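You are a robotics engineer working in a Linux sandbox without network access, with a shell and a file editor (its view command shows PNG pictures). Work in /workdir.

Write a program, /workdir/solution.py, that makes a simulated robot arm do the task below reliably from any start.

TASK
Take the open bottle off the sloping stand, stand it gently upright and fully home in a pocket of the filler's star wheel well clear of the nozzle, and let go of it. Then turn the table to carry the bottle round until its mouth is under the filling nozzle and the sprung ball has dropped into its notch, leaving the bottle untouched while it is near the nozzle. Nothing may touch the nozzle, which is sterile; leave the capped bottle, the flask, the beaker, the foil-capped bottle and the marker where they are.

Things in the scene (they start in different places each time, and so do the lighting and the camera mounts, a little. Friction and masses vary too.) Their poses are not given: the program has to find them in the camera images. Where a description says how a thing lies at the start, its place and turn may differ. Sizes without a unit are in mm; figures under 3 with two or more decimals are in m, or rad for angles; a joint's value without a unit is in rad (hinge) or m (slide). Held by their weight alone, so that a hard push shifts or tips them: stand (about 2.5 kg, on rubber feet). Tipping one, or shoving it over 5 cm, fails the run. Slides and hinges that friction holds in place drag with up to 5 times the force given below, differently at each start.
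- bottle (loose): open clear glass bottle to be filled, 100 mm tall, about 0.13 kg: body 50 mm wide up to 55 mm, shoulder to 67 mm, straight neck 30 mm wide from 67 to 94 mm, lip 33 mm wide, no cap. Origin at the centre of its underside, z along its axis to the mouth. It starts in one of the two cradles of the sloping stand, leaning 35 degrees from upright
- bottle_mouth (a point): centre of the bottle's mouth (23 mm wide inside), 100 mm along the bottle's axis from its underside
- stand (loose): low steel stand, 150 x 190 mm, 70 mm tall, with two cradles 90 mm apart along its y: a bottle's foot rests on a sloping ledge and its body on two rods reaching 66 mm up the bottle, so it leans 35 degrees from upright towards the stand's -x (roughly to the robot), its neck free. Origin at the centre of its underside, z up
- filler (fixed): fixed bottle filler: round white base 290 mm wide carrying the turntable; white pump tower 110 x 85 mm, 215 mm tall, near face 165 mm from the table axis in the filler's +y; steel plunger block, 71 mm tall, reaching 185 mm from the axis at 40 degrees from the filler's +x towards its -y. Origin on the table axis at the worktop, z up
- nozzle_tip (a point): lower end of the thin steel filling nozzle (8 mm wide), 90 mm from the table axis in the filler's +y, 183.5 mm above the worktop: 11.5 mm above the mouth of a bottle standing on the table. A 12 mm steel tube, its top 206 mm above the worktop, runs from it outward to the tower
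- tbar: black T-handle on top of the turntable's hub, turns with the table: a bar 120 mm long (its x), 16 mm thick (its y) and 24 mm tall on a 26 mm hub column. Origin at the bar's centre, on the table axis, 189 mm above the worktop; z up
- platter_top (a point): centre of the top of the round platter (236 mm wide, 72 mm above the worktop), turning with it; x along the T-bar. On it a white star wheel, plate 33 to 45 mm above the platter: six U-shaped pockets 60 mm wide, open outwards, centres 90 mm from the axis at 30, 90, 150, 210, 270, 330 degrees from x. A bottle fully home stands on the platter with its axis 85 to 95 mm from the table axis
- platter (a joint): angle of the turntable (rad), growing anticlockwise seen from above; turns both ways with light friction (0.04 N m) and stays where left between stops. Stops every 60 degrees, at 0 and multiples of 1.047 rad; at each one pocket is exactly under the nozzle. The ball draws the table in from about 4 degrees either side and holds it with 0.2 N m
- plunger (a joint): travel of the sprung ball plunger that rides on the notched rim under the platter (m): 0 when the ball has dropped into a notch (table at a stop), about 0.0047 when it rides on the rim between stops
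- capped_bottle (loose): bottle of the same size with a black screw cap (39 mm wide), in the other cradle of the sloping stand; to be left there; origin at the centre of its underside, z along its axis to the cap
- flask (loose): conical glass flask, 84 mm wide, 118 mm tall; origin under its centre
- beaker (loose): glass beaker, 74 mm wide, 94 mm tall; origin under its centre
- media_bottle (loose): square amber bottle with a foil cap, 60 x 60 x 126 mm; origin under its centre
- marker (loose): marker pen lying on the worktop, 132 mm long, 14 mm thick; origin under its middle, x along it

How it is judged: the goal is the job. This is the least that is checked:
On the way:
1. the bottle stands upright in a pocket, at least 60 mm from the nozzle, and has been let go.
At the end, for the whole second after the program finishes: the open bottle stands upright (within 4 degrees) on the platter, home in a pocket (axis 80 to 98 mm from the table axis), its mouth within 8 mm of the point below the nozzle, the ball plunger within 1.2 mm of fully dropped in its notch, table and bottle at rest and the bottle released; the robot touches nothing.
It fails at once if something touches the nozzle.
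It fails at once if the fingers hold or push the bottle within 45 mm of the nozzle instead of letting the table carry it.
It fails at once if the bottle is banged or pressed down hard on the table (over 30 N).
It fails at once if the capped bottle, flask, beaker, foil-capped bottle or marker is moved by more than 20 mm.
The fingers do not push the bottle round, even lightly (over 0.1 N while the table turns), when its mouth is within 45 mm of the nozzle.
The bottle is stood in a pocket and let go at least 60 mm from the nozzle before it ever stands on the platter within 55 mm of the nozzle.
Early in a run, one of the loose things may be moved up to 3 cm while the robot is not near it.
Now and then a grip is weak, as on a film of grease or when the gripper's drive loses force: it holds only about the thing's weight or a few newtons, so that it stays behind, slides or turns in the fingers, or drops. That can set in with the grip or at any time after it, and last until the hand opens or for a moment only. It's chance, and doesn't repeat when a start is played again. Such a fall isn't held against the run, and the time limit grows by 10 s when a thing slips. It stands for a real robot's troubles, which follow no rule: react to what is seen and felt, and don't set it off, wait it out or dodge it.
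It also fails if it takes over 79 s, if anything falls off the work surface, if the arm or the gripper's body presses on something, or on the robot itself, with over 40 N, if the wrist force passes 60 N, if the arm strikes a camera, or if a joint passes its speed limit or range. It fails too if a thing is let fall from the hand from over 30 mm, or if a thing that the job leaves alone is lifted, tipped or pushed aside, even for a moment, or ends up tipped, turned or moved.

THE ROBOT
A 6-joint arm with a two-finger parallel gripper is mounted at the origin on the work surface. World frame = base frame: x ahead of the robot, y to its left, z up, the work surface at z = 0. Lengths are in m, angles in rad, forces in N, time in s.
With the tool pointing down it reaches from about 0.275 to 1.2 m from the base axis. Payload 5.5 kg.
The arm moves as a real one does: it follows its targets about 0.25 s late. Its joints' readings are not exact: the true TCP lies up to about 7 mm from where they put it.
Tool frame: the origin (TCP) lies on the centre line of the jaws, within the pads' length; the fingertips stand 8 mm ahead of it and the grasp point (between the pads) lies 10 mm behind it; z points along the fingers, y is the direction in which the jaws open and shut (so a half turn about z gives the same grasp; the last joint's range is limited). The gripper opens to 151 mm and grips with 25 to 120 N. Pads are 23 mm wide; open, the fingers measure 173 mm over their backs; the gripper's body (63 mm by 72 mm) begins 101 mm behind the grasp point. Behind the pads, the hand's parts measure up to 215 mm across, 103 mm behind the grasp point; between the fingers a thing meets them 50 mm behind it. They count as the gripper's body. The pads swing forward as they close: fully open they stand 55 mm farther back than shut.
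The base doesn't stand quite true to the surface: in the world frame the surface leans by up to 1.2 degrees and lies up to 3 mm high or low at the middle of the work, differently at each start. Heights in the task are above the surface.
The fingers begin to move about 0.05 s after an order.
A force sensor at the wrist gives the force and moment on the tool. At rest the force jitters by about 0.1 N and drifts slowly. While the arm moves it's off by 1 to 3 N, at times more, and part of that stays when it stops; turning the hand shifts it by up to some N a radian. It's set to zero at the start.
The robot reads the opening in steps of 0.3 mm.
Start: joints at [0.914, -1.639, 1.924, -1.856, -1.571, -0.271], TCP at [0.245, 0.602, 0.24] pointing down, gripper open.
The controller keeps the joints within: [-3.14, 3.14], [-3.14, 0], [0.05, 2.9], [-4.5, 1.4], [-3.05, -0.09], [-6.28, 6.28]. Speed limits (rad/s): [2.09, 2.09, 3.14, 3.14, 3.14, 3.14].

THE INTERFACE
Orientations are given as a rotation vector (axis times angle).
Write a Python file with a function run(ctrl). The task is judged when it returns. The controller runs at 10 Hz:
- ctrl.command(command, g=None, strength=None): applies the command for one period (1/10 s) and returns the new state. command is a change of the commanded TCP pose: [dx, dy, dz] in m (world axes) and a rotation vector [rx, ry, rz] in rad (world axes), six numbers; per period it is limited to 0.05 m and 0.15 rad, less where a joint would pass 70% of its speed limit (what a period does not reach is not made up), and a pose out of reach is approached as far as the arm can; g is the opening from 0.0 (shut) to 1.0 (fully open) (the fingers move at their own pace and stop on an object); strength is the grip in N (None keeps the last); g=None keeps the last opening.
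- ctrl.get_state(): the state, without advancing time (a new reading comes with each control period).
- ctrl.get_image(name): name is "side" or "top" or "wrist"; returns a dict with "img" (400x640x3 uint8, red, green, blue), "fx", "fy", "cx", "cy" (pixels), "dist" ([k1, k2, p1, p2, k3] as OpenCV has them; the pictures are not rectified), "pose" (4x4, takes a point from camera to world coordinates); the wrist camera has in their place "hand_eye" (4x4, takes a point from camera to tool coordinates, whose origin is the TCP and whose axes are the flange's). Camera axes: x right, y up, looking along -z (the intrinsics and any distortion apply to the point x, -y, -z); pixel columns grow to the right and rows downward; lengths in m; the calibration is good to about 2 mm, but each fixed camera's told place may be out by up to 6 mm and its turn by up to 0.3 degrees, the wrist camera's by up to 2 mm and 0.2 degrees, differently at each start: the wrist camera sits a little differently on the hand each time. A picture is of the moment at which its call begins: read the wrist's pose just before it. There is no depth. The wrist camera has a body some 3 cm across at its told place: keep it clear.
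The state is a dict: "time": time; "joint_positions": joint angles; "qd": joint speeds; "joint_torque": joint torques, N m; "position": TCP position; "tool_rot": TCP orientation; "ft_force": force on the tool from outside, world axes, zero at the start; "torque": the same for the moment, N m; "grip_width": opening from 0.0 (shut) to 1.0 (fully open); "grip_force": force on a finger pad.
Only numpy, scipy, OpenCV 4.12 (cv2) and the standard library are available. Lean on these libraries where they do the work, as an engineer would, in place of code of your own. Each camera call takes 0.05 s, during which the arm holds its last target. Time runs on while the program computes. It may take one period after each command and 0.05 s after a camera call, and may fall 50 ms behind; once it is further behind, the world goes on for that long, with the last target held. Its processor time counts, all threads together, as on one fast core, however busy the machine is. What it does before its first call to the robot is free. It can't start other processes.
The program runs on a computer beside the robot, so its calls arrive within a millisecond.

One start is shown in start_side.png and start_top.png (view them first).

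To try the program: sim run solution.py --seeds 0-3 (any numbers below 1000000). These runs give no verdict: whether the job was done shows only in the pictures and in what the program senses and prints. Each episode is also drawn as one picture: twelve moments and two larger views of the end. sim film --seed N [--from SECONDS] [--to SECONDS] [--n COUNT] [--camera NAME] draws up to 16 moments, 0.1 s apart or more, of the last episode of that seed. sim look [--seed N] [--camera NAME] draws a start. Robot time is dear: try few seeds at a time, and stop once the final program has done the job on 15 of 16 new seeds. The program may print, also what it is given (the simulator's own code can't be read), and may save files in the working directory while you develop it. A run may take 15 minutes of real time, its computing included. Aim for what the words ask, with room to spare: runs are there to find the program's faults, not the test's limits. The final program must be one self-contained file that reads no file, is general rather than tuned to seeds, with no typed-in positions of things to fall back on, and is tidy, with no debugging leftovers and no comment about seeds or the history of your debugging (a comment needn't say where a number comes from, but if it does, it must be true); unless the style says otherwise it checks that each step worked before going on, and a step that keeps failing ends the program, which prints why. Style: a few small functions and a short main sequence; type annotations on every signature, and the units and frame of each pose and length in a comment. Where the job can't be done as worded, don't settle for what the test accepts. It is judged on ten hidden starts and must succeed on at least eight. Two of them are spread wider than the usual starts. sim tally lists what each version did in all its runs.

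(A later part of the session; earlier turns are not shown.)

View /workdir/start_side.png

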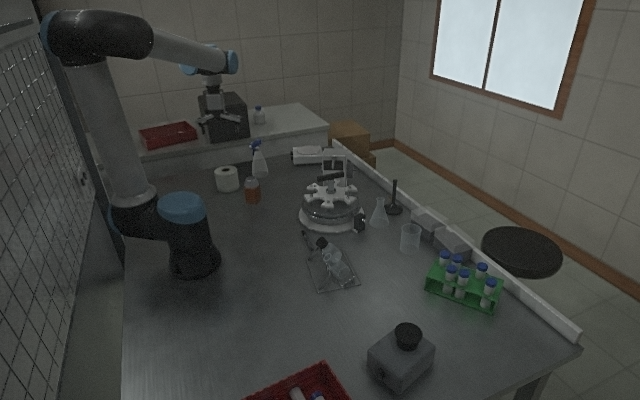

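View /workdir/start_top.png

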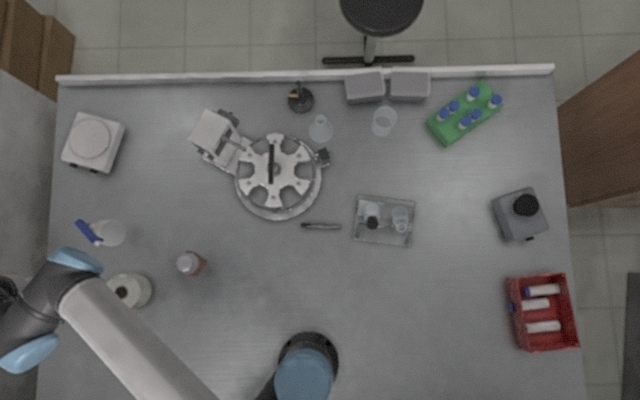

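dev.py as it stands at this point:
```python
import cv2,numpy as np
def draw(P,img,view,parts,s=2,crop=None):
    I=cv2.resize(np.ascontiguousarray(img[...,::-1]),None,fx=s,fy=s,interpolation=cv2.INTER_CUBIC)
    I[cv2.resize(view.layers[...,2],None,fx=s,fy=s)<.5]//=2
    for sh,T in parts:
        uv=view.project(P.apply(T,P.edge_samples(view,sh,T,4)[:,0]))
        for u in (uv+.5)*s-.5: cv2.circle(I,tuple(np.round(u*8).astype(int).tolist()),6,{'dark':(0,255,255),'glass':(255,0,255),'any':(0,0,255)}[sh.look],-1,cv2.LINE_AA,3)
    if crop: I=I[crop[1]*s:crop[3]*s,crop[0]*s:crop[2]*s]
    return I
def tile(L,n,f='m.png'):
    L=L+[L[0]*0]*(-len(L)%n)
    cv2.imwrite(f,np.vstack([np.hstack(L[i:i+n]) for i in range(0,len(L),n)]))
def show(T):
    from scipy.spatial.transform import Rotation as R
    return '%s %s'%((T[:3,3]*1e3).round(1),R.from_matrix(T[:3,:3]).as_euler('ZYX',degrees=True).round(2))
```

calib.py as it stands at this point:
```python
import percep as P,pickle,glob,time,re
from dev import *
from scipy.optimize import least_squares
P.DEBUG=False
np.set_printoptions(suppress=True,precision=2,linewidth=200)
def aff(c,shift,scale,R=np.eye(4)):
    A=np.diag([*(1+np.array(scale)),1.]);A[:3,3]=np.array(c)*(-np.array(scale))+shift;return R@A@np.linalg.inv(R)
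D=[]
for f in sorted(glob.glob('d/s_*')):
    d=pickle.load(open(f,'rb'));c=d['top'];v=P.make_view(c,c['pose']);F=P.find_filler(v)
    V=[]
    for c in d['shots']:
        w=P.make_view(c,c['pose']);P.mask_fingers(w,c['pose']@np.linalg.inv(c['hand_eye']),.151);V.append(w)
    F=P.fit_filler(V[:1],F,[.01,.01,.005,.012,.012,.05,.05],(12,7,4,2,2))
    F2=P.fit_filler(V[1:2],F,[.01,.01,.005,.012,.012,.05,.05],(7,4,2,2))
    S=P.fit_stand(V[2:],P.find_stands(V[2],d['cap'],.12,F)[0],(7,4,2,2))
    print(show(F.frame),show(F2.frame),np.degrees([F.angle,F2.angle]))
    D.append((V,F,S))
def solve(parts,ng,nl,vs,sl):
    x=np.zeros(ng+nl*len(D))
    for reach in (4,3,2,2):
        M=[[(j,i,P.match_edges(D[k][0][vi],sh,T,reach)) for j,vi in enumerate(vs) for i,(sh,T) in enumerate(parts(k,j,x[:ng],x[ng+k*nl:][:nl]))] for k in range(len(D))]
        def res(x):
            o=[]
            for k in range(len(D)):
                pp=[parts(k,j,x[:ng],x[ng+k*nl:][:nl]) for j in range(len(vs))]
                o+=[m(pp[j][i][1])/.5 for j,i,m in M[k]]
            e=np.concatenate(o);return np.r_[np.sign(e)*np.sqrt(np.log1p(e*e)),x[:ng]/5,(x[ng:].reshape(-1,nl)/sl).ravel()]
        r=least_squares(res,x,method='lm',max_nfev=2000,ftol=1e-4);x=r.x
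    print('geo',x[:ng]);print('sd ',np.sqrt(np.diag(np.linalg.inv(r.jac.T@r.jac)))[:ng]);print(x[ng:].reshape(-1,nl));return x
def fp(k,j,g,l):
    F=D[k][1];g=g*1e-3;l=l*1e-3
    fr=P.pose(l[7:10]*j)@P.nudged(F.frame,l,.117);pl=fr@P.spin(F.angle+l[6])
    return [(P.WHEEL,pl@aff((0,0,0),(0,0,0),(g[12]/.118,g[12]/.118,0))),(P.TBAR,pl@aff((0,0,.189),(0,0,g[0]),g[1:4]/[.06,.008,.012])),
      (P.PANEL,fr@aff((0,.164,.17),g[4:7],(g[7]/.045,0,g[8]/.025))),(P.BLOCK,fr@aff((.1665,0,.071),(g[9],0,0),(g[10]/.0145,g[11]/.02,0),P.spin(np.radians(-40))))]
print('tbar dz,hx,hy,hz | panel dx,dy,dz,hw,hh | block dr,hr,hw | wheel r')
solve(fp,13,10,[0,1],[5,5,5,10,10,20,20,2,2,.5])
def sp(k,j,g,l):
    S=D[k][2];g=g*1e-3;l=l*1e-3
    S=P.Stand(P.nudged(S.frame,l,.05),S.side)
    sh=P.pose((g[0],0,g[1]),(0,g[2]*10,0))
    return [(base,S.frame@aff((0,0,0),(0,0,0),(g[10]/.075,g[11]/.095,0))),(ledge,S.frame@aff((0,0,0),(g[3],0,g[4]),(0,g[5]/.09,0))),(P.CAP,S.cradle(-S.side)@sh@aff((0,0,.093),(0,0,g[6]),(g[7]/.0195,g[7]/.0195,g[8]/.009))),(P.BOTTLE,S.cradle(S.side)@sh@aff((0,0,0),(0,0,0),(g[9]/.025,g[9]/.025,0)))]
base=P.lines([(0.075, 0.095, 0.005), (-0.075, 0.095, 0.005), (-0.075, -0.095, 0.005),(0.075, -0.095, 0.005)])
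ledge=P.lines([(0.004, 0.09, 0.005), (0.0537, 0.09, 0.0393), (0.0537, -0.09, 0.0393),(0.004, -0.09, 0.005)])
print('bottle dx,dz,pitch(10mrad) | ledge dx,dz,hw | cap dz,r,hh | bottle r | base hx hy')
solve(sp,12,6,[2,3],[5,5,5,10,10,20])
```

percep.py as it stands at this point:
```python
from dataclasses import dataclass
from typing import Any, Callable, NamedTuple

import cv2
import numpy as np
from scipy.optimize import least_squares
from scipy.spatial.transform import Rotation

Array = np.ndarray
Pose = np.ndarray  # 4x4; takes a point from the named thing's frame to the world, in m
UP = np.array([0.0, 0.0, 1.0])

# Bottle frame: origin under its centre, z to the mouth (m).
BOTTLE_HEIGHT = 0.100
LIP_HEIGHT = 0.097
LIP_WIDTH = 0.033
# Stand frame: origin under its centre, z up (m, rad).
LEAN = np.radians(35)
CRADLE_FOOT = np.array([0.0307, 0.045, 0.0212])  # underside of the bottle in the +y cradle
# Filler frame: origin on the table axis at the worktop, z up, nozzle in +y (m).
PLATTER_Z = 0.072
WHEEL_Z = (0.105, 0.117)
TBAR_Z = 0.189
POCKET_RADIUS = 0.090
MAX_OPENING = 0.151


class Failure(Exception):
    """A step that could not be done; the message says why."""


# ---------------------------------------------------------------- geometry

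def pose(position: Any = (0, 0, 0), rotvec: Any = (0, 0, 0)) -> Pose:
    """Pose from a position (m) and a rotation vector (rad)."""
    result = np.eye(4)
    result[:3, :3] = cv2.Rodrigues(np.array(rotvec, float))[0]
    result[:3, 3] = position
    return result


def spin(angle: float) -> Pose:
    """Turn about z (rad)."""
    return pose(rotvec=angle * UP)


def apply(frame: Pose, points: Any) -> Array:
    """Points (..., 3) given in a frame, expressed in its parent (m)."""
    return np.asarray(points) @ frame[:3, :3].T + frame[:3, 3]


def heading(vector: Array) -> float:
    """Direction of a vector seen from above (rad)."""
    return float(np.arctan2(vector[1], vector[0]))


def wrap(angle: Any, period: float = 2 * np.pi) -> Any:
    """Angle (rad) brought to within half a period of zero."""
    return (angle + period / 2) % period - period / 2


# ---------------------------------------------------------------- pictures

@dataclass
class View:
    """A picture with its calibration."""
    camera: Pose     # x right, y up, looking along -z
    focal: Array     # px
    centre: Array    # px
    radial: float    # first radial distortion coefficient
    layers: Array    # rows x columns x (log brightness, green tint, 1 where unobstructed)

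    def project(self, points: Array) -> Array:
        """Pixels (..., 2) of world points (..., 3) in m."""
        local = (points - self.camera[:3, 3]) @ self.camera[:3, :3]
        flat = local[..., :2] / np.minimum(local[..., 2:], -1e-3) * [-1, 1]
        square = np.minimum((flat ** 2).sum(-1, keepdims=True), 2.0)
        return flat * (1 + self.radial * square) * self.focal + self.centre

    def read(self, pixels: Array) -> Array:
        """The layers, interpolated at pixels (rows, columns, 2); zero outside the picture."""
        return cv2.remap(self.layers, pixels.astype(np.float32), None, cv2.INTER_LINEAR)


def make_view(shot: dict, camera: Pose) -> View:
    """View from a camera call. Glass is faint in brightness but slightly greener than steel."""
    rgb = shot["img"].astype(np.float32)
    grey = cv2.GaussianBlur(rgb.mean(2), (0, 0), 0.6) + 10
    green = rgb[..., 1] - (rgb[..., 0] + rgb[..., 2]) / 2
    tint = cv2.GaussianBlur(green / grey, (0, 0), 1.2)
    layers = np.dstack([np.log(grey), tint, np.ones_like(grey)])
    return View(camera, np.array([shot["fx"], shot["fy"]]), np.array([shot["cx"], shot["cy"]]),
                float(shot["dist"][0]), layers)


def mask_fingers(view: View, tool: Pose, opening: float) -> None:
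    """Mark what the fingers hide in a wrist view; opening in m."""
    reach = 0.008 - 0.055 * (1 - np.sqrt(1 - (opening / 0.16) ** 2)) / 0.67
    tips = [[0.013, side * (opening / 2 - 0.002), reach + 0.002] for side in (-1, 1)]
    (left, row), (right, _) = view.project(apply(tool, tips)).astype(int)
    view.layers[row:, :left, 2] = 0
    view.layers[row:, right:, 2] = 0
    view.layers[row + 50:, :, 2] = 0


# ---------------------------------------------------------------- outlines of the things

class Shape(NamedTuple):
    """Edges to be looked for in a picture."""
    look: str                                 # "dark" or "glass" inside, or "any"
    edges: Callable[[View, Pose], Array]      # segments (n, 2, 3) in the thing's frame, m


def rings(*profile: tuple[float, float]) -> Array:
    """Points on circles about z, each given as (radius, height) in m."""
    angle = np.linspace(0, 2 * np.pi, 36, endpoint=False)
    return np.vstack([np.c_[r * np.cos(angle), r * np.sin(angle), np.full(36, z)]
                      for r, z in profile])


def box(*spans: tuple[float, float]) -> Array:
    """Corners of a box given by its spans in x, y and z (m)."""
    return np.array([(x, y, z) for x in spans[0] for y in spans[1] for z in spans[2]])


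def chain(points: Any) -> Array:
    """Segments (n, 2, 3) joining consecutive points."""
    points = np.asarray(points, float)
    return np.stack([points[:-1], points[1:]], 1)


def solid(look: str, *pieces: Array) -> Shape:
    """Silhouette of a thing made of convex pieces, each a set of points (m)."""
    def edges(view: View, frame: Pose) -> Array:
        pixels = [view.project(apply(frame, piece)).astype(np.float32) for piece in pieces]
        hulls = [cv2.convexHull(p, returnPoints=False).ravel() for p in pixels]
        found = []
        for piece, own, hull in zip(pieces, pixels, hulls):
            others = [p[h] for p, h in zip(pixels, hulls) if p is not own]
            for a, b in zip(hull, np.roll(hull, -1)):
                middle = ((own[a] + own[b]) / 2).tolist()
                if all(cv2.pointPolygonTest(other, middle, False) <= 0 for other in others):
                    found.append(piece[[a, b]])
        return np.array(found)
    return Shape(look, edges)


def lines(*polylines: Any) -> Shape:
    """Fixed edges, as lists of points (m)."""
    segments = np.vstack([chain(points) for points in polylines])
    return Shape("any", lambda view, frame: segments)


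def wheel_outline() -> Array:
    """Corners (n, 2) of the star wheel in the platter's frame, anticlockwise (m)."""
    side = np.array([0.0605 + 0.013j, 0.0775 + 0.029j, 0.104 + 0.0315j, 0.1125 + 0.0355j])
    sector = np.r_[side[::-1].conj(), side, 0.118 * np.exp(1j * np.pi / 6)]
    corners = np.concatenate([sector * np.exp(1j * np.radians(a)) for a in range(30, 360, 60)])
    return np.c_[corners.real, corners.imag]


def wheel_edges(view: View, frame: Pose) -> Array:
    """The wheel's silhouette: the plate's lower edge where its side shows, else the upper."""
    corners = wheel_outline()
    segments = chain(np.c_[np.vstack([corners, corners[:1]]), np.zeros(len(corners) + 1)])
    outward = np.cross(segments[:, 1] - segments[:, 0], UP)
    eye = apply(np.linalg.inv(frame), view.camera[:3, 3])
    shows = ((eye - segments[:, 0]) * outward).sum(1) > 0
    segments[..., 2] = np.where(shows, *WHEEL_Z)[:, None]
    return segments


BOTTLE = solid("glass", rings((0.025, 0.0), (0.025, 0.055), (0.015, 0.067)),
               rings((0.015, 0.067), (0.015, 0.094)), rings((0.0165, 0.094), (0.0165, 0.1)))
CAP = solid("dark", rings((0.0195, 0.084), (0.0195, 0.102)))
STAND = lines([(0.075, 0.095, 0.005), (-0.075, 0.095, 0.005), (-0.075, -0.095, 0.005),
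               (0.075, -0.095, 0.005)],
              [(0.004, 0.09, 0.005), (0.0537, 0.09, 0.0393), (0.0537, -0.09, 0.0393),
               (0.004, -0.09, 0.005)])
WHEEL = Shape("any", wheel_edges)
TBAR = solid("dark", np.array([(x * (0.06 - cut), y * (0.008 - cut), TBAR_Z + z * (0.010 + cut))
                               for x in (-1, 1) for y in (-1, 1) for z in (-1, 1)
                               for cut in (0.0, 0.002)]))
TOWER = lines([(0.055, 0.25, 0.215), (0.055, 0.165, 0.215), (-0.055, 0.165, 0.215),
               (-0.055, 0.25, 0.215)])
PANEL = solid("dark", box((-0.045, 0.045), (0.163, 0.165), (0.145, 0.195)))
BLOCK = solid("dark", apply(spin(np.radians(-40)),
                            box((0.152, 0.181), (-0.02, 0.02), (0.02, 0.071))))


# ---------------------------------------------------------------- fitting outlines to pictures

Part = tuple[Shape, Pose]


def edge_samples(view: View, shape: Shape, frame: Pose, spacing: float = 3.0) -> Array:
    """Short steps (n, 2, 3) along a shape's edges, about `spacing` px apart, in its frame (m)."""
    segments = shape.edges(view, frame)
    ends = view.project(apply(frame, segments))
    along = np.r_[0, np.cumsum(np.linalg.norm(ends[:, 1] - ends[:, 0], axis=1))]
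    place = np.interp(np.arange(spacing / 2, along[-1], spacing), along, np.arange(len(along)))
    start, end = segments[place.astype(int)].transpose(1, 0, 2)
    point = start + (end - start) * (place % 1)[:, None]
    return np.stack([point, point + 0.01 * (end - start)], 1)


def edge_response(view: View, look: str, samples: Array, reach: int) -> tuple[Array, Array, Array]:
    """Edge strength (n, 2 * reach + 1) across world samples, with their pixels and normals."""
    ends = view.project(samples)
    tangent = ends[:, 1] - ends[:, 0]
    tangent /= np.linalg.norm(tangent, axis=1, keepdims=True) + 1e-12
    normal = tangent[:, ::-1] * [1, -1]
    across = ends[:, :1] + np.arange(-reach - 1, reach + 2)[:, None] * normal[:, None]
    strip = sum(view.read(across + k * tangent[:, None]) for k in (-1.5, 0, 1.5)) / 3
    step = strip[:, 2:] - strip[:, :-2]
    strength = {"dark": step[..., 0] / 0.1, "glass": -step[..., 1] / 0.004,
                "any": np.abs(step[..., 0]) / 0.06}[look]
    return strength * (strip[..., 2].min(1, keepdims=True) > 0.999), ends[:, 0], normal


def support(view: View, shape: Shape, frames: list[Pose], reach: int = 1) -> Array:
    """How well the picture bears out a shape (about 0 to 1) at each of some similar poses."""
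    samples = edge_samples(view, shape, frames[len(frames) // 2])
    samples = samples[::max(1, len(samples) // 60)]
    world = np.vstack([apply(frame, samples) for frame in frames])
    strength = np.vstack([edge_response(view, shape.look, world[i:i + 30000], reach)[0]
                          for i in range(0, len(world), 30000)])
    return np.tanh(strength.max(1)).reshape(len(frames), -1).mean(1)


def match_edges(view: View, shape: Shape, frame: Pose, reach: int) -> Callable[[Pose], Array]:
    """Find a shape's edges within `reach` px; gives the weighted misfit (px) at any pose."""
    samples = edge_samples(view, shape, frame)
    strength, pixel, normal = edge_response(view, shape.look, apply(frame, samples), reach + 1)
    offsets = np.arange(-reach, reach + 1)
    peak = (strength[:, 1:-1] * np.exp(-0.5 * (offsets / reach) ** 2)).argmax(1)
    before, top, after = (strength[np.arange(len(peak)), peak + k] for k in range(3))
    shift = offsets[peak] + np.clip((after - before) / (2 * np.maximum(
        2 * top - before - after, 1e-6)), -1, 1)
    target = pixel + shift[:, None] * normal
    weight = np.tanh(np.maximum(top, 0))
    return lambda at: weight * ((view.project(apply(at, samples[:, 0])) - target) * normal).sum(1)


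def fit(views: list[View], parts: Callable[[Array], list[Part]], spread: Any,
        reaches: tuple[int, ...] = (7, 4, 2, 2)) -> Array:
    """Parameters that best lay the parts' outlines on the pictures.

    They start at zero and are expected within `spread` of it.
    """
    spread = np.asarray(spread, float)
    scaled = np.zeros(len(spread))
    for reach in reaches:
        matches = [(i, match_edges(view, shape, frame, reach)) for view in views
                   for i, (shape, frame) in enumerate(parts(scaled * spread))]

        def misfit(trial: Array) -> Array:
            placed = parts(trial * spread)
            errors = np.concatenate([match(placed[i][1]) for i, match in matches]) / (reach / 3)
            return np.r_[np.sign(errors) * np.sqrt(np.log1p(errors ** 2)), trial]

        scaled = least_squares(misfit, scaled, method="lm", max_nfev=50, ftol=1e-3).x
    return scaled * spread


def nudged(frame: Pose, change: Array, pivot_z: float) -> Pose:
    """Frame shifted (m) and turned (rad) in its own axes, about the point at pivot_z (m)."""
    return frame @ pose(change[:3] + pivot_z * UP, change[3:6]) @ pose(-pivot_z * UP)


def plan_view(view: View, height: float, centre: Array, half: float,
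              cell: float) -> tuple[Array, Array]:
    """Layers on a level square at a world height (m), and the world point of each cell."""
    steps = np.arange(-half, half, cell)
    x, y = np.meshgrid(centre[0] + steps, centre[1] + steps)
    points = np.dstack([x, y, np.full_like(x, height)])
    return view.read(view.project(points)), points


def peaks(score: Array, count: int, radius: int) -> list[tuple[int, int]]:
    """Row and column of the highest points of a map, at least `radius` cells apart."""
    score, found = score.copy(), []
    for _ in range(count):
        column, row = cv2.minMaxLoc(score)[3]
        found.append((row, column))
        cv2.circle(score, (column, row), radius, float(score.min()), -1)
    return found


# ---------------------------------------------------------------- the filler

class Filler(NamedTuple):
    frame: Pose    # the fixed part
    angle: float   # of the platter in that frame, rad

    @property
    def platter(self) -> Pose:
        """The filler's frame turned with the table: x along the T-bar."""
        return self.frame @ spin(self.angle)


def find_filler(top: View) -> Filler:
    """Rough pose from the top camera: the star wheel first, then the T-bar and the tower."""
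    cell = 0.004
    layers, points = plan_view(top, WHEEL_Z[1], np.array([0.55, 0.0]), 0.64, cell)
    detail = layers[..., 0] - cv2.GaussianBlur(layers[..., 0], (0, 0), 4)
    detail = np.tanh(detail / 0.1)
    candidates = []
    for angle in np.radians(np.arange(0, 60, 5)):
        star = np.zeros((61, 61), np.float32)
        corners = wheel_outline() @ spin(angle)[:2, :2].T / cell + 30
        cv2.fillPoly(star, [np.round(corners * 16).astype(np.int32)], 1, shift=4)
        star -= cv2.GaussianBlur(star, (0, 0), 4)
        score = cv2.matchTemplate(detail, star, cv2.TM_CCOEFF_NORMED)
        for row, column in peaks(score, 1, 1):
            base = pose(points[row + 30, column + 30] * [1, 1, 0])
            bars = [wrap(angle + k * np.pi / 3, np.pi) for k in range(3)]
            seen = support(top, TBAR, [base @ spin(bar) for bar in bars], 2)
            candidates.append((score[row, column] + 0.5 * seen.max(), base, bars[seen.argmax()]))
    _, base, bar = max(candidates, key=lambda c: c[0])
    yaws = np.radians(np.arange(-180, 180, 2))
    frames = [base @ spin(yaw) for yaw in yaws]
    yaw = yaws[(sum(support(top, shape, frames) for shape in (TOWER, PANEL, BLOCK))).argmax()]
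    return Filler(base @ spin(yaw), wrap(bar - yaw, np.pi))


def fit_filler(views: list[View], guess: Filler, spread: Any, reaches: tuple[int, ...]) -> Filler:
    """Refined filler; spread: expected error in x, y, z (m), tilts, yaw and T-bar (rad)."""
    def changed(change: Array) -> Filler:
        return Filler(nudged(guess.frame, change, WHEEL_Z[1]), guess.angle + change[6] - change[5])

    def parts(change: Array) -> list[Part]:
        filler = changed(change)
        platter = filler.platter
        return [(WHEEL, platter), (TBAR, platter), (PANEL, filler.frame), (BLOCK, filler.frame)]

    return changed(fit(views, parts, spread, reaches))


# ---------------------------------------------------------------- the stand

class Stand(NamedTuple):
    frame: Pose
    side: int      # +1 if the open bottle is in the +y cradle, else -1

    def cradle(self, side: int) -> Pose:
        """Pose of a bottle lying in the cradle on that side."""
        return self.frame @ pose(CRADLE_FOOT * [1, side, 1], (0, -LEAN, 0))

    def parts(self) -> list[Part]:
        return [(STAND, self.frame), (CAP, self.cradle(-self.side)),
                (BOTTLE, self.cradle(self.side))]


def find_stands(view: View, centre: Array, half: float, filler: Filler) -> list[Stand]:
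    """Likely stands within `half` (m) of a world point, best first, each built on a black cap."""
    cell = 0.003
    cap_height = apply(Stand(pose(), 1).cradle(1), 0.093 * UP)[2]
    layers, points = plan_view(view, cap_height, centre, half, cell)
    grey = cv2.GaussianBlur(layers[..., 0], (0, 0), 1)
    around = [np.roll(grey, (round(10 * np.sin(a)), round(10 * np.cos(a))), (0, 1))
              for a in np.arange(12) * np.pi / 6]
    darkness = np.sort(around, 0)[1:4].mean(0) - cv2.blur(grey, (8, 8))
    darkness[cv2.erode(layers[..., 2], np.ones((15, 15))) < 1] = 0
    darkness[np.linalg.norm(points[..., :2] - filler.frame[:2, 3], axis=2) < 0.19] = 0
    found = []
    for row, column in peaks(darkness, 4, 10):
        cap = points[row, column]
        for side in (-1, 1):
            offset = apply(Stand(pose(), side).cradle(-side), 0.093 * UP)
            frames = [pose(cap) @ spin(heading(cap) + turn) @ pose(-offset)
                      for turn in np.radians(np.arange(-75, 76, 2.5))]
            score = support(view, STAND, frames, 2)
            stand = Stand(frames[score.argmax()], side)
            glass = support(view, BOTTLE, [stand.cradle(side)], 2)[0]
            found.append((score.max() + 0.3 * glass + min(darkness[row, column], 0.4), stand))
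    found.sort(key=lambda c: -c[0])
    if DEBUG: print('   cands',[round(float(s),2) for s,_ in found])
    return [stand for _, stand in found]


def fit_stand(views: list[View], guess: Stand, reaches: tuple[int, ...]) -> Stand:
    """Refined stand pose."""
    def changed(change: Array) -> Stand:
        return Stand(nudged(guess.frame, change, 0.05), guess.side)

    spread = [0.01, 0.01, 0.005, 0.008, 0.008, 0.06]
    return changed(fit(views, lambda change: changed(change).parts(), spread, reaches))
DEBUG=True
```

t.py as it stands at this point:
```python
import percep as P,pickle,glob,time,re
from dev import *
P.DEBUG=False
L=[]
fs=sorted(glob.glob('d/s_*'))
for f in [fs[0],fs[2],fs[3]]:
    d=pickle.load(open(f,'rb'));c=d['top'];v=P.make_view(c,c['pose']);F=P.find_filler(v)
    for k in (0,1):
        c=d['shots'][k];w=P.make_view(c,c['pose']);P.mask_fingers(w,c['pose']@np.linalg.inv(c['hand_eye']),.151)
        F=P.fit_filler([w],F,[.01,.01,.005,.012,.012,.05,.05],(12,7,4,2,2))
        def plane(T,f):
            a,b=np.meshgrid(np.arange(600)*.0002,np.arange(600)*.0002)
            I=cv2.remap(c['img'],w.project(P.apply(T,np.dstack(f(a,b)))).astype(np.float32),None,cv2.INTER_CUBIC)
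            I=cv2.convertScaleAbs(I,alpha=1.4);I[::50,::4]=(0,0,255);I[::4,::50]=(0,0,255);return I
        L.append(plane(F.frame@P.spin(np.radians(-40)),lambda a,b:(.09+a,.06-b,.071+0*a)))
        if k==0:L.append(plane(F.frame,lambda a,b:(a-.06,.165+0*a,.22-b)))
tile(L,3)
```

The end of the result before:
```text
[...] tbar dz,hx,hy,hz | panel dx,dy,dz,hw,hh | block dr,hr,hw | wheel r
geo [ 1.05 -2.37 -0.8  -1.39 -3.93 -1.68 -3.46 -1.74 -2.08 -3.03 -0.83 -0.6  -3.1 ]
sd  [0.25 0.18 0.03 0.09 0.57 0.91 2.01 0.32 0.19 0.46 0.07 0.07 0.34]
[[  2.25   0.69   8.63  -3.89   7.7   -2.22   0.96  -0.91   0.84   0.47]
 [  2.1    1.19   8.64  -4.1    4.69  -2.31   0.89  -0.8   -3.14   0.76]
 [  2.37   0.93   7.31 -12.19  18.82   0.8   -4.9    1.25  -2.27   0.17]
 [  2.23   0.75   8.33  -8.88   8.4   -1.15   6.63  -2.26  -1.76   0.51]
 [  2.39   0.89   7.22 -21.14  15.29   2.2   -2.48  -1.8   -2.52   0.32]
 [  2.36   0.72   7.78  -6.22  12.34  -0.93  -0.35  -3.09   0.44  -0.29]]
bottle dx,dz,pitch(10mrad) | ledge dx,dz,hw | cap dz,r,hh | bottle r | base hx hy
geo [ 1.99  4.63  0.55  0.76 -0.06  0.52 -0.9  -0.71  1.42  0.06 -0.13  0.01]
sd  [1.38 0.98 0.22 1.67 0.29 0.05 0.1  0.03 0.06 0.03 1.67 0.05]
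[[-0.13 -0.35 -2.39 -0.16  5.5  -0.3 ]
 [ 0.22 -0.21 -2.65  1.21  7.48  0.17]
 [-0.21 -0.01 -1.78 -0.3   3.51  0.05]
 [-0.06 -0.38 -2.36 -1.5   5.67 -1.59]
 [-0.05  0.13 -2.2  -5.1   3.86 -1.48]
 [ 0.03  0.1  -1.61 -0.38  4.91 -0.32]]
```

```bash
cd /workdir; python3 - <<'E'
s=open('calib.py').read()
s=s.replace("D=[]\n","""D=[]
oa=P.apply
P.apply=lambda f,p: f(np.asarray(p)) if callable(f) else oa(f,p)
class W:
    # wheel frame with the outline's corners displaced
    def __init__(s,T,g): s.T=T;s.g=g
    def __array__(s,*a,**k): return s.T
    def __call__(s,p):
        z=p[...,0]+1j*p[...,1];k=np.floor(np.angle(z)/(np.pi/3));e=np.exp(1j*(k+.5)*np.pi/3);q=z/e
        sg=np.sign(q.imag);a=np.abs(np.angle(q))
        C=np.array([.0605,0.0605 + 0.013j, 0.0775 + 0.029j, 0.104 + 0.0315j, 0.1125 + 0.0355j,0.118 * np.exp(1j * np.pi / 6)])
        qq=q.real+1j*np.abs(q.imag)
        t=np.clip(((qq[...,None]-C[:-1])*np.conj(np.diff(C))).real/np.abs(np.diff(C))**2,0,1)
        i=np.abs(C[:-1]+t*np.diff(C)-qq[...,None]).argmin(-1);t=np.take_along_axis(t,i[...,None],-1)[...,0]
        g=s.g;dC=np.array([g[0],g[0]+1j*g[1],g[2]+1j*g[3],1j*g[4],g[5]+1j*g[6],g[7]*np.exp(1j*np.pi/6)])
        d=dC[i]*(1-t)+dC[i+1]*t;z=z+(d.real+1j*sg*d.imag)*e
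        return oa(s.T,np.stack([z.real,z.imag,p[...,2]+np.where(p[...,2]>.11,g[8],g[9])],-1))
""")
s=s.replace("pl@aff((0,0,0),(0,0,0),(g[12]/.118,g[12]/.118,0))","W(pl,g[12:22])").replace("(0,0,g[0]),g[1:4]/[.06,.008,.012]","(0,0,0),g[1:4]*[0,1,1]/[.06,.008,.012]").replace("solve(fp,13,10,[0,1],[5,5,5,10,10,20,20,2,2,.5])","solve(fp,22,10,[0,1],[5,5,5,10,10,20,20,1,1,.3])")
s=s[:s.index('def sp')]
open('calib2.py','w').write(s)
E
time python3 calib2.py
```

```text
[449.1  65.   -5.3] [-41.51  -1.37   0.26] [449.3  66.2  -5.3] [-41.88  -1.04  -1.62] [16.91 17.09]
[543.3 286.2   3.4] [-40.89  -0.3    1.49] [544.6 285.3   3.6] [-41.24   0.06   0.67] [32.69 32.9 ]
[504.9 212.2   0.3] [ 3.01 -0.54  0.88] [505.2 211.9  -2. ] [ 3.04  0.52 -0.34] [23.26 22.93]
[505.4 119.4   0.1] [-38.95  -0.43   0.13] [504.4 119.6   0. ] [-39.17   0.16  -0.81] [33.49 34.06]
[606.8 158.1  -2.3] [-5.44 -0.91  0.78] [604.1 155.4  -4.5] [-5.44 -0.3  -1.47] [38.22 38.43]
[571.3 279.3   2.5] [-30.42  -0.49   0.48] [568.2 280.1  -0.4] [-30.68   0.26  -1.76] [14.16 14.51]
tbar dz,hx,hy,hz | panel dx,dy,dz,hw,hh | block dr,hr,hw | wheel r
geo [ 0.    0.   -0.57 -1.37 -4.29  2.7  -5.39 -0.55 -1.47  0.61 -0.62 -0.94  0.01 -0.34 -2.1  -1.49 -0.78  0.12 -1.55  0.48 -3.14 -2.82]
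sd  [5.   5.   0.02 0.09 0.56 0.79 2.   0.29 0.18 0.14 0.06 0.05 0.06 0.08 0.11 0.06 0.05 0.12 0.08 0.11 0.14 0.17]
[[ -0.06  -0.09   1.91  -4.67  10.86  -1.89  -1.79   3.41   3.33   0.59]
 [ -0.05   0.01   2.3   -6.68   8.73  -0.91   0.03   2.82  -0.18   0.68]
 [  0.44  -0.36   0.69 -13.56  21.96   2.02  -3.82   1.93   2.68   0.06]
 [  0.1   -0.03   1.58  -9.66  10.62  -0.88   7.92   1.04   1.12   0.89]
 [  0.18  -0.2    0.54 -24.7   20.1    4.12  -2.43  -0.81   1.73   0.65]
 [  0.24  -0.63   1.17  -8.3   18.97   1.08   0.89   0.58   3.93  -0.07]]

real	0m20.207s
user	0m21.746s
sys	0m0.203s
```

```bash
cd /workdir; sed -i 's/cv2.GaussianBlur(rgb.mean(2), (0, 0), 0.6) + 10/cv2.GaussianBlur(rgb.mean(2), (0, 0), 0.6) + 10/' percep.py; python3 - <<'E'
s=open('percep.py').read()
s=s.replace("np.dstack([np.log(grey), tint","np.dstack([grey, tint").replace("(log brightness,","(brightness,")
s=s.replace('''    strength = {"dark": step[..., 0] / 0.1,''','''    step[..., 0] /= strip[..., 0].mean(1, keepdims=True) + 1
    strength = {"dark": step[..., 0] / 0.1,''')
s=s.replace("detail = layers[..., 0] - cv2.GaussianBlur(layers[..., 0], (0, 0), 4)\n    detail = np.tanh(detail / 0.1)","grey = np.log1p(layers[..., 0])\n    detail = np.tanh((grey - cv2.GaussianBlur(grey, (0, 0), 4)) / 0.1)")
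s=s.replace("grey = cv2.GaussianBlur(layers[..., 0], (0, 0), 1)","grey = cv2.GaussianBlur(np.log1p(layers[..., 0]), (0, 0), 1)")
open('percep.py','w').write(s)
s=open('calib2.py').read()
s=s.replace("g[1:4]*[0,1,1]","g[1:4]").replace("r_[np.sign(e)*np.sqrt(np.log1p(e*e)),x[:ng]/5,","r_[np.sign(e)*np.sqrt(np.log1p(e*e)),x[:ng]/5,x[ng:].reshape(-1,nl)[:,7:].mean(0)*5,x[20:22]*3,")
open('calib2.py','w').write(s)
E
python3 calib2.py; sed -i 's/^solve(fp.*//' calib.py; python3 calib.py | tail -9
```

```text
[449.2  64.7  -5.4] [-41.54  -1.62   0.25] [449.5  66.4  -6.3] [-41.86  -1.08  -1.6 ] [16.85 17.05]
[543.2 285.9   2.8] [-40.93  -0.43   1.41] [544.8 285.1   2.9] [-41.22  -0.05   0.5 ] [32.69 32.94]
[504.8 212.7   0.3] [ 2.97 -0.59  1.1 ] [504.9 212.2  -2.9] [ 3.08  0.54 -0.45] [23.3  22.95]
[505.  119.2   0. ] [-38.9   -0.37  -0.05] [504.4 119.4  -0.5] [-39.15   0.    -1.01] [33.55 34.04]
[606.1 157.9  -2.8] [-5.43 -0.69  0.6 ] [605.1 157.3  -7.3] [-5.71 -0.8  -1.16] [38.19 38.34]
[571.2 279.5   2.4] [-30.44  -0.46   0.54] [568.4 280.9  -0.9] [-30.61   0.31  -1.48] [14.19 14.42]
tbar dz,hx,hy,hz | panel dx,dy,dz,hw,hh | block dr,hr,hw | wheel r
geo [ 0.   -1.48 -0.57 -1.17 -3.8  -0.99 -3.1  -1.36 -1.62 -1.96 -0.64 -0.64 -1.44 -0.37 -3.54 -1.68 -0.73 -2.45 -1.8  -1.93 -1.27 -1.49]
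sd  [5.   0.08 0.02 0.09 0.54 0.76 1.91 0.28 0.18 0.14 0.06 0.05 0.06 0.08 0.11 0.06 0.05 0.12 0.09 0.11 0.12 0.15]
[[  1.74   0.54   7.26  -5.16  13.24  -2.41   0.15   0.48   1.54   0.38]
 [  1.72   0.96   8.18  -5.14  10.07  -0.94   0.45   0.35  -2.2    0.56]
 [  2.04   0.57   5.82 -16.84  23.25   2.38  -4.43   1.37  -0.64  -0.07]
 [  1.72   0.49   7.02  -7.05   9.63  -1.87   6.87  -1.3   -0.83   0.66]
 [  1.93   0.52   6.24 -18.46  14.55   2.21  -0.87  -1.55  -1.05   0.14]
 [  1.82   0.33   6.44  -8.33  17.07   0.54   0.82  -1.92   1.48  -0.28]]
bottle dx,dz,pitch(10mrad) | ledge dx,dz,hw | cap dz,r,hh | bottle r | base hx hy
geo [ 2.    4.67  0.55  0.66  0.06  0.45 -0.88 -0.57  1.57  0.06 -0.18 -0.02]
sd  [1.38 0.98 0.22 1.67 0.29 0.05 0.1  0.03 0.06 0.03 1.67 0.05]
[[-0.17 -0.33 -2.17 -1.12  5.45 -0.45]
 [ 0.25 -0.2  -3.14 -0.64  9.68  1.09]
 [-0.21 -0.04 -1.59  0.04  3.58  0.07]
 [-0.08 -0.37 -2.09 -0.66  5.71 -1.05]
 [-0.06  0.16 -2.1  -4.45  4.24 -0.97]
 [-0.02  0.09 -1.62 -0.87  5.39 -0.33]]
```

```bash
cd /workdir; python3 - <<'E'
s=open('percep.py').read()
s=s.replace("[0.0307, 0.045, 0.0212]","[0.0297, 0.045, 0.0257]").replace("rings((0.0195, 0.084), (0.0195, 0.102))","rings((0.019, 0.082), (0.019, 0.1025))")
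s=s.replace("[0.0605 + 0.013j, 0.0775 + 0.029j, 0.104 + 0.0315j, 0.1125 + 0.0355j]","[0.0603 + 0.0129j, 0.0755 + 0.0274j, 0.104 + 0.0313j, 0.1123 + 0.0344j]")
a=s.index("TBAR = solid");b=s.index("TOWER =")
s=s[:a]+'TBAR = solid("dark", box((-0.059, 0.059), (-0.0073, 0.0073), (0.1785, 0.1995)))\n'+s[b:]
s=s.replace("box((-0.045, 0.045), (0.163, 0.165), (0.145, 0.195))","box((-0.0484, 0.0406), (0.163, 0.165), (0.145, 0.194))").replace("box((0.152, 0.181), (-0.02, 0.02)","box((0.1525, 0.181), (-0.0197, 0.0197)")
s=s.replace("DEBUG=True","DEBUG=False")
open('percep.py','w').write(s)
E
cat > act.py <<'E'


class Arm:
    def __init__(self, ctrl):
        self.ctrl = ctrl
        self.state = ctrl.get_state()
        self.target = self.tool

    @property
    def tool(self):
        return pose(self.state["position"], self.state["tool_rot"])

    @property
    def opening(self):
        return self.state["grip_width"] * MAX_OPENING

    def step(self, target=None, opening=None, strength=None):
        target = self.target if target is None else target
        g = None if opening is None else opening / MAX_OPENING
        self.state = self.ctrl.command(difference(self.target, target), g, strength)
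        self.target = target

    def move(self, goal, speed=0.3, opening=None, turn=0.9):
        start, change = self.target, difference(self.target, goal)
        distance = np.linalg.norm(change[:3])
        duration = max(distance / speed, np.linalg.norm(change[3:]) / turn, np.sqrt(distance / 0.3), 0.1)
        for t in np.linspace(0, 1, int(np.ceil(duration * 10)) + 1)[1:]:
            self.step(displaced(start, change * t * t * (3 - 2 * t)), opening)

    def settle(self):
        for _ in range(10):
            self.step()
            error = difference(self.tool, self.target)
            if np.linalg.norm(error[:3]) < 0.0006 and np.linalg.norm(error[3:]) < 0.002:
                break

    def grip(self, opening, strength=None):
        for i in range(30):
            before = self.opening
            self.step(None, opening, strength)
            if i > 1 and abs(self.opening - before) < 0.0005:
                break
        return self.opening

    def look(self):
        self.settle()
        self.state = self.ctrl.get_state()
        shot = self.ctrl.get_image("wrist")
        view = make_view(shot, self.tool @ shot["hand_eye"])
        mask_fingers(view, self.tool, self.opening)
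        return view


def difference(start, end):
    return np.r_[end[:3, 3] - start[:3, 3], Rotation.from_matrix(end[:3, :3] @ start[:3, :3].T).as_rotvec()]


def displaced(start, change):
    result = pose(start[:3, 3] + change[:3], change[3:])
    result[:3, :3] = result[:3, :3] @ start[:3, :3]
    return result


def raised(frame, h):
    return pose(h * UP) @ frame


DOWN = pose(rotvec=(np.pi, 0, 0))


def run(ctrl):
    arm = Arm(ctrl)
    shot = ctrl.get_image("top")
    top = make_view(shot, shot["pose"])
    filler = find_filler(top)
    stand = find_stands(top, np.array([.52, -.3]), .22, filler)[0]
    arm.move(raised(arm.target, .05))
    arm.move(filler.frame @ pose((0, .02, .27)) @ DOWN)
    v = arm.look()
    filler = fit_filler([v], filler, [.01, .01, .005, .012, .012, .05, .05], (12, 7, 4, 2, 2))
    LOG(v, filler)
    arm.move(stand.frame @ pose((-.03, 0, .23)) @ DOWN)
    v = arm.look()
    stand = fit_stand([v], find_stands(v, stand.frame[:3, 3], .14, filler)[0], (7, 4, 2, 2))
    LOG(v, stand)
    hold = pose(LIP_HEIGHT * UP, (0, np.radians(20), 0)) @ DOWN @ pose(0.014 * UP)
    arm.move(stand.cradle(stand.side) @ hold @ pose((-.0, 0, -.05)))
    v2 = arm.look()
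    stand = fit_stand([v, v2], stand, (4, 2, 2))
    LOG(v2, stand)
    grasp = stand.cradle(stand.side) @ hold
    arm.grip(.055)
    arm.move(grasp, .1)
    arm.settle()
    print("width", arm.grip(0, 50), arm.state["time"])
    LOG(arm.look(), arm.tool @ np.linalg.inv(hold))
    arm.move(raised(grasp, .11), .15)
    LOG(arm.look(), arm.tool @ np.linalg.inv(hold))
    a = wrap(filler.angle, np.pi) - np.pi / 2
    pocket = lambda: filler.platter @ spin(a - a0) @ pose((.089, 0, PLATTER_Z))
    a0 = filler.angle
    arm.move(raised(pocket(), .065) @ hold, .2)
    v = arm.look()
    filler = fit_filler([v], filler, [.003, .003, .003, .003, .003, .003, .005], (5, 3, 2))
    LOG(v, filler, arm.tool @ np.linalg.inv(hold))
    arm.move(raised(pocket(), .055) @ hold, .1)
    arm.settle()
    arm.move(raised(pocket(), .008) @ hold, .03)
    arm.settle()
    f0 = arm.state["ft_force"]
    for i in range(50):
        arm.step(raised(arm.target, -.0004))
        f = arm.state["ft_force"] - f0
        print("%.2f" % (1e3 * (arm.tool - pocket() @ hold)[2, 3]), f.round(1), end="; ")
        if f[2] > 3:
            break
    arm.step(raised(arm.target, (arm.tool - arm.target)[2, 3]))
    for i in range(3):
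        arm.step(); print(arm.state["ft_force"] - f0)
    arm.grip(.055)
    arm.move(arm.target @ pose((0, 0, -.09)))
    turn = wrap(np.pi / 2 - a)
    arm.move(filler.frame @ spin(-turn) @ pose((0, 0, .27)) @ DOWN, opening=MAX_OPENING)
    v = arm.look()
    filler = fit_filler([v], filler, [.003, .003, .003, .003, .003, .003, .02], (5, 3, 2))
    LOG(v, filler, pocket())
    turn = wrap(np.pi / 2 - (a - a0 + filler.angle))
    arm.grip(.045)
    arm.move(filler.frame @ spin(-turn) @ pose((0, 0, .187)) @ DOWN, .1)
    arm.settle()
    f0 = arm.state["ft_force"]; m0 = arm.state["torque"]
    print("bar", arm.grip(0, 30), arm.state["time"])
    n = int(abs(turn) / .04)
    steps = [0] * 6 + [(turn - .12) / n] * n + [.005] * 24 + [0] * 5
    axis = filler.frame[:3, 2]
    for d in steps:
        f = arm.state["ft_force"] - f0
        sh = np.clip(f * [1, 1, 1] * 2e-5, -5e-4, 5e-4)
        arm.step(displaced(arm.target, np.r_[sh, axis * d]))
        print("%.1f" % np.degrees(heading((np.linalg.inv(filler.frame) @ arm.tool)[:3, 0])), f.round(1), (arm.state["torque"] - m0).round(2), (apply(np.linalg.inv(filler.frame), arm.target[:3, 3]) * 1e3).round(1), round(arm.opening * 1e3, 1))
    arm.grip(.045)
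    arm.move(filler.frame @ pose((0, 0, .27)) @ DOWN)
    arm.move(filler.frame @ pose((0, 0.02, .27)) @ DOWN)
    arm.grip(MAX_OPENING)
    v = arm.look()
    filler = fit_filler([v], Filler(filler.frame, filler.angle + turn), [.003, .003, .003, .003, .003, .01, .03], (5, 3, 2))
    LOG(v, filler, pocket())
E
cat > wrap.py <<'E'


import pickle as _pk
_REC={'states':[],'shots':[],'log':[]}
def _show(T): return '%s %s'%((T[:3,3]*1e3).round(1),Rotation.from_matrix(T[:3,:3]).as_euler('ZYX',degrees=True).round(2))
def LOG(v,*things):
    out=[]
    for t in things:
        if isinstance(t,Filler): print('F',_show(t.frame),'angle %.2f'%np.degrees(t.angle)); out.append(('F',t.frame,t.angle))
        elif isinstance(t,Stand): print('S',_show(t.frame),t.side); out.append(('S',t.frame,t.side))
        else: out.append(('B',t))
    _REC['log'].append((len(_REC['shots'])-1,out))
class _Proxy:
    def __init__(s,c): s.c=c
    def get_state(s): return s.c.get_state()
    def command(s,*a,**k):
        r=s.c.command(*a,**k);_REC['states'].append(r);return r
    def get_image(s,n):
        st=s.c.get_state();r=s.c.get_image(n);_REC['shots'].append((n,st,r));return r
_run=run
def run(ctrl):
    np.set_printoptions(suppress=True,linewidth=200)
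    try: _run(_Proxy(ctrl))
    finally:
        f='d/r_%d.pkl'%int(_REC['shots'][0][2]['pose'][0,3]*1e8);print(f);_pk.dump(_REC,open(f,'wb'))
E
cat > viewrec.py <<'E'
import percep as P,pickle,sys
from dev import *
def mk(sh):
    n,st,c=sh
    if n!='wrist': return P.make_view(c,c['pose'])
    T=P.pose(st['position'],st['tool_rot']);v=P.make_view(c,T@c['hand_eye']);P.mask_fingers(v,T,st['grip_width']*.151);return v
if __name__=='__main__':
    R=pickle.load(open(sys.argv[1],'rb'));L=[];M=[]
    for i,things in R['log']:
        v=mk(R['shots'][i]);parts=[]
        for t in things:
            if t[0]=='F': F=P.Filler(*t[1:]);parts+=[(P.WHEEL,F.platter),(P.TBAR,F.platter),(P.PANEL,F.frame),(P.BLOCK,F.frame)]
            elif t[0]=='S': parts+=P.Stand(*t[1:]).parts()
            else: parts.append((P.BOTTLE,t[1]))
        L.append(draw(P,R['shots'][i][2]['img'],v,parts,crop=(90,0,550,310)))
        t=v.layers[...,1];M.append(draw(P,np.dstack([np.clip(100+(t-np.median(t))*2500,0,255).astype(np.uint8)]*3),v,[p for p in parts if p[0] is P.BOTTLE],crop=(170,40,480,310)))
    tile(L,2);tile(M,3,'m2.png')
E
cat percep.py act.py wrap.py > try.py; time sim run try.py --seeds 0
```

```text
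seed 0: ran (36.46 s, 0.11 s of it while the program computed)
  peaks (forces smoothed over 0.04 s; joint_speed as a share of its limit): {'wrist_N': 19.45, 'joint_speed': 0.54}
  printed:
    F [508.3  30.6   4.6] [-42.64  -0.48   1.14] angle 42.13
    S [ 476.1 -286.7    5.9] [ 3.31 -0.66  0.64] -1
    S [ 475.4 -287.3    4.5] [ 3.69 -0.51  0.61] -1
    width 0.0270988925729443 8.9083
    F [509.4  32.1   4.4] [-42.6   -0.26   1.12] angle 41.58
    8.70 [-0.1  0.   0.3]; 8.64 [-0.3  0.3  2.6]; 8.56 [-0.8  0.8  6. ]; [-0.34849205  0.36946345  1.88475045]
    [ 0.83715822  0.04343778 -2.83510669]
    [ 1.31103391 -0.08744148 -5.50364791]
    F [511.3  30.6   3.6] [-42.56  -0.07   0.85] angle 42.07
    bar 0.022349602122015918 23.3083
    -137.9 [-6.3 -7.7  9. ] [-3.    2.46 -0.02] [  0.   -0.2 187.2] 22.3
    -137.9 [-6.3 -7.7  8.9] [-2.98  1.95 -0.02] [  0.   -0.4 187.4] 22.3
    -137.9 [-4.9 -7.5  7.3] [-2.83  1.09 -0.03] [  0.1  -0.6 187.5] 22.3
    -137.9 [-2.7 -7.3  4.5] [-2.56  0.18 -0.03] [  0.1  -0.7 187.6] 22.3
    -137.9 [-0.6 -6.7  1.8] [-2.22 -0.57 -0.05] [  0.2  -0.8 187.6] 22.3
    -137.9 [ 1.4 -5.8 -0.3] [-1.86 -1.07 -0.05] [  0.3  -0.9 187.6] 22.1
    -137.9 [ 2.8 -5.  -1.7] [-1.48 -1.29 -0.07] [  0.4  -0.9 187.6] 22.1
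    -137.1 [ 3.  -3.9 -2.2] [-1.03 -1.22 -0.22] [  0.5  -0.9 187.6] 22.1
    -135.8 [ 3.4 -2.4 -1.9] [-0.55 -0.76 -0.45] [  0.6  -0.9 187.5] 22.1
    -134.0 [ 2.1 -1.8 -0.1] [-0.14 -0.49 -0.47] [  0.6  -0.9 187.5] 22.1
    -132.0 [ 1.6 -1.2  0.8] [ 0.2  -0.19 -0.44] [  0.7  -0.9 187.5] 22.1
    -130.0 [ 0.3 -0.1  2. ] [ 0.51  0.03 -0.46] [  0.7  -0.9 187.6] 22.1
    -127.8 [-0.7  0.5  2.5] [ 0.71  0.12 -0.48] [  0.7  -0.9 187.6] 22.1
    -125.7 [0.2 1.7 3. ] [ 0.85  0.11 -0.41] [  0.6  -0.9 187.7] 22.1
    -123.5 [-1.1  1.7  2.1] [ 0.96  0.01 -0.47] [  0.6  -0.9 187.7] 22.1
    -121.3 [-0.8  2.5  1.7] [ 1.06 -0.12 -0.46] [  0.6  -0.8 187.8] 22.1
    -119.1 [-0.2  2.7  0.9] [ 1.07 -0.15 -0.06] [  0.5  -0.8 187.8] 22.1
    -116.9 [0.1 1.4 0.5] [ 1.22 -0.32 -0.5 ] [  0.5  -0.8 187.8] 22.1
    -114.8 [ 0.9  2.7 -0.4] [ 1.37 -0.36 -0.6 ] [  0.5  -0.7 187.8] 22.1
    -112.6 [1.7 2.9 0.6] [ 1.05  0.37 -0.6 ] [  0.5  -0.7 187.8] 22.1
    -110.4 [-1.1  1.8  1.2] [ 1.5  -0.43 -0.61] [  0.4  -0.7 187.8] 22.1
    -108.2 [1.6 4.1 0.5] [ 1.06  0.55 -0.6 ] [  0.4  -0.6 187.8] 22.1
    -106.0 [-1.   1.5  1.2] [ 1.59 -0.37 -0.63] [  0.4  -0.6 187.8] 22.1
    -103.8 [1.5 3.1 0.1] [ 1.    0.57 -0.61] [  0.3  -0.5 187.8] 22.1
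    -101.7 [-1.7  2.1  1.6] [ 0.63  0.6  -0.82] [  0.3  -0.5 187.9] 22.1
    -99.5 [-1.7  0.   1.6] [ 0.54  0.57 -0.86] [  0.3  -0.5 187.9] 22.1
    -97.3 [-1.3 -0.2  1.6] [ 1.22  0.53 -0.41] [  0.2  -0.5 187.9] 22.1
    -95.1 [-1.5  1.7  1.7] [ 0.61  0.51 -0.58] [  0.2  -0.5 188. ] 22.1
    -92.9 [-0.4 -0.4  1. ] [ 0.73  0.44 -0.48] [  0.2  -0.5 188. ] 22.1
    -90.7 [-1.   0.  -0.5] [ 0.95  0.39 -0.38] [  0.2  -0.6 188. ] 22.1
    -88.5 [-0.5  1.2 -0.7] [ 0.99  0.41 -0.45] [  0.2  -0.5 188. ] 22.1
    -86.4 [-0.4  0.7 -0.2] [ 1.05  0.47 -0.46] [  0.1  -0.5 188. ] 22.1
    -84.2 [-0.7  1.6  0.3] [ 1.1   0.59 -0.46] [  0.1  -0.5 188. ] 22.1
    -82.0 [-1.3  1.7  0.8] [ 1.13  0.68 -0.46] [  0.1  -0.5 188. ] 22.1
    -79.8 [-1.5  1.6  0.2] [ 1.18  0.75 -0.41] [  0.   -0.5 188. ] 22.1
    -77.6 [-1.8  1.4  0.4] [ 1.13  0.78 -0.45] [ -0.   -0.5 188. ] 22.1
    -75.4 [-1.6  2.1  0.3] [ 1.1   0.8  -0.46] [ -0.1  -0.5 188. ] 22.1
    -73.3 [-1.6  1.1  0.9] [ 1.08  0.84 -0.45] [ -0.1  -0.5 188. ] 22.1
    -71.1 [-0.4  1.9  0.1] [ 1.04  0.84 -0.46] [ -0.1  -0.5 188. ] 22.1
    -68.9 [-1.8  1.3  0.6] [ 1.04  0.91 -0.42] [ -0.2  -0.5 188. ] 22.1
    -66.7 [-0.9  1.5 -0.5] [ 0.97  0.94 -0.45] [ -0.2  -0.5 188. ] 22.1
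    -64.5 [-1.5  1.1  0.6] [ 0.91  1.03 -0.47] [ -0.3  -0.5 188. ] 22.1
    -62.3 [-1.1  1.6  1.5] [ 0.89  1.12 -0.43] [ -0.3  -0.5 188.1] 22.1
    -60.2 [-1.9  1.4  1.2] [ 0.81  1.13 -0.45] [ -0.3  -0.5 188.1] 22.1
    -58.0 [-2.3  1.   0.8] [ 0.74  1.14 -0.45] [ -0.4  -0.5 188.1] 22.1
    -55.8 [-1.8  0.8  0.8] [ 0.68  1.11 -0.45] [ -0.4  -0.5 188.1] 22.1
    -53.6 [-1.2  0.   0.1] [ 0.62  1.1  -0.46] [ -0.4  -0.5 188.1] 22.1
    -51.4 [-1.7  0.5 -0.2] [ 0.64  1.17 -0.41] [ -0.5  -0.5 188.1] 22.1
    -49.2 [-1.9  0.5  0.1] [ 0.59  1.17 -0.45] [ -0.5  -0.6 188.1] 22.1
    -47.0 [-2.4  1.  -0.1] [ 0.55  1.18 -0.45] [ -0.6  -0.6 188.1] 22.1
    -44.9 [-2.1  0.5 -0. ] [ 0.67  1.56 -0.04] [ -0.6  -0.6 188.1] 22.1
    -42.7 [-3.4  0.3  1.2] [ 0.37  1.18 -0.39] [ -0.7  -0.6 188.2] 22.1
    -40.5 [-2.3 -0.7  0.2] [ 0.36  0.92 -0.79] [ -0.7  -0.7 188.2] 22.1
    -38.3 [-0.4 -0.6 -1.5] [ 0.09  0.54 -0.97] [ -0.7  -0.7 188.1] 22.1
    -36.1 [ 0.7 -0.6 -1.6] [ 0.17  1.18 -0.28] [ -0.7  -0.7 188.1] 22.1
    -33.9 [-1.9 -0.5  0.1] [ 0.23  1.47 -0.38] [ -0.7  -0.7 188.1] 22.1
    -31.8 [-2.6 -0.5  0.7] [ 0.18  1.48 -0.46] [ -0.7  -0.8 188.1] 22.1
    -29.6 [-1.8 -0.7  1. ] [ 0.05  1.41 -0.49] [ -0.7  -0.8 188.1] 22.1
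    -27.4 [-1.8 -0.8  0.7] [ 0.06  1.48 -0.46] [ -0.7  -0.8 188.1] 22.1
    -25.2 [-2.4 -1.7  0.4] [ 0.08  1.5  -0.42] [ -0.8  -0.9 188.2] 22.1
    -23.0 [-3.1 -1.   0.8] [ 0.09  1.42 -0.44] [ -0.8  -1.  188.2] 22.1
    -20.8 [-2.5 -1.2  0.7] [ 0.08  1.34 -0.46] [ -0.8  -1.  188.2] 22.1
    -18.7 [-2.3  0.  -0.5] [ 0.09  1.26 -0.44] [ -0.8  -1.  188.2] 22.1
    -16.5 [-2.3  0.4 -1.3] [ 0.06  1.18 -0.46] [ -0.9  -1.1 188.2] 22.1
    -14.3 [-1.1 -0.5 -1.5] [ 0.04  1.27 -0.4 ] [ -0.9  -1.1 188.1] 22.1
    -12.1 [-1.8  0.4 -0.3] [-0.01  1.27 -0.44] [ -0.9  -1.1 188.1] 22.1
    -10.0 [-1.4 -0.3 -0.9] [-0.08  1.3  -0.45] [ -0.9  -1.1 188.1] 22.1
    -8.4 [-1.5 -0.6 -0.4] [-0.12  1.36 -0.41] [ -1.   -1.2 188.1] 22.1
    -7.4 [-2.2 -1.3  0.5] [-0.11  1.31 -0.42] [ -1.   -1.2 188.1] 22.1
    -6.8 [-1.7 -1.2  0.4] [-0.09  1.18 -0.43] [ -1.   -1.3 188.1] 22.1
    -6.3 [-1.1 -0.7  0.1] [-0.06  1.03 -0.45] [ -1.   -1.3 188.1] 22.1
    -5.9 [-0.5 -0.8 -0.4] [-0.03  0.91 -0.44] [ -1.   -1.3 188.1] 22.1
    -5.6 [-0.4 -0.7 -0.7] [ 0.01  0.83 -0.45] [ -1.   -1.3 188.1] 22.1
    -5.3 [-0.2 -0.7 -0.6] [ 0.05  0.82 -0.45] [ -1.   -1.3 188.1] 22.1
    -5.0 [-0.5 -0.3 -0.4] [ 0.1   0.81 -0.46] [ -1.   -1.3 188.1] 22.1
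    -4.7 [-0.5 -0.2 -0.1] [ 0.13  0.84 -0.46] [ -1.   -1.3 188.1] 22.1
    -4.4 [-0.5 -0.4  0.1] [ 0.15  0.84 -0.47] [ -1.   -1.4 188.1] 22.1
    -4.1 [-0.4 -0.1 -0.1] [ 0.16  0.83 -0.45] [ -1.   -1.4 188.1] 22.1
    -3.8 [-0.5 -0.3 -0.1] [ 0.17  0.83 -0.43] [ -1.   -1.4 188.1] 22.1
    -3.6 [-0.4 -0.2  0. ] [ 0.17  0.83 -0.41] [ -1.   -1.4 188.1] 22.1
    -3.3 [-0.1  0.  -0.3] [ 0.17  0.82 -0.42] [ -1.   -1.4 188.1] 22.1
    -3.0 [-0.3 -0.2 -0. ] [ 0.17  0.83 -0.42] [ -1.   -1.4 188.1] 22.1
    -2.7 [-0.6 -0.   0.1] [ 0.17  0.84 -0.41] [ -1.   -1.4 188.1] 22.1
    -2.4 [-0.5 -0.1  0. ] [ 0.16  0.82 -0.42] [ -1.   -1.4 188.1] 22.1
    -2.1 [-0.6 -0.1 -0.2] [ 0.16  0.81 -0.43] [ -1.   -1.4 188.1] 22.1
    -1.8 [-0.4 -0.1  0.1] [ 0.15  0.77 -0.43] [ -1.   -1.4 188.1] 22.1
    -1.6 [-0.1 -0.4 -0.3] [ 0.15  0.75 -0.44] [ -1.   -1.4 188.1] 22.1
    -1.3 [-0.3 -0.  -0.1] [ 0.15  0.75 -0.44] [ -1.   -1.4 188.1] 22.1
    -1.0 [-0.1 -0.1 -0.3] [ 0.15  0.76 -0.44] [ -1.   -1.4 188.1] 22.1
    -0.7 [-0.1 -0.2 -0.1] [ 0.15  0.76 -0.44] [ -1.   -1.4 188.1] 22.1
    -0.4 [ 0.1 -0.3 -0.4] [ 0.16  0.77 -0.44] [ -1.   -1.4 188. ] 22.1
    -0.2 [-0.3  0.2  0. ] [ 0.16  0.79 -0.44] [ -1.   -1.4 188. ] 22.1
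    -0.1 [-0.4  0.1 -0.2] [ 0.16  0.8  -0.43] [ -1.   -1.4 188. ] 22.1
    -0.1 [-0.4 -0.2  0.1] [ 0.16  0.77 -0.46] [ -1.   -1.5 188. ] 22.1
    -0.0 [-0.3 -0.1 -0.1] [ 0.17  0.76 -0.46] [ -1.   -1.5 188. ] 22.1
    F [507.3  31.4   3.4] [-42.56  -0.2    0.71] angle 180.03
    d/r_27006841.pkl
seed 0 drawn, picture: /workdir/pics/film_45_0.png
1 run

real	0m59.525s
user	0m0.030s
sys	0m0.024s
```

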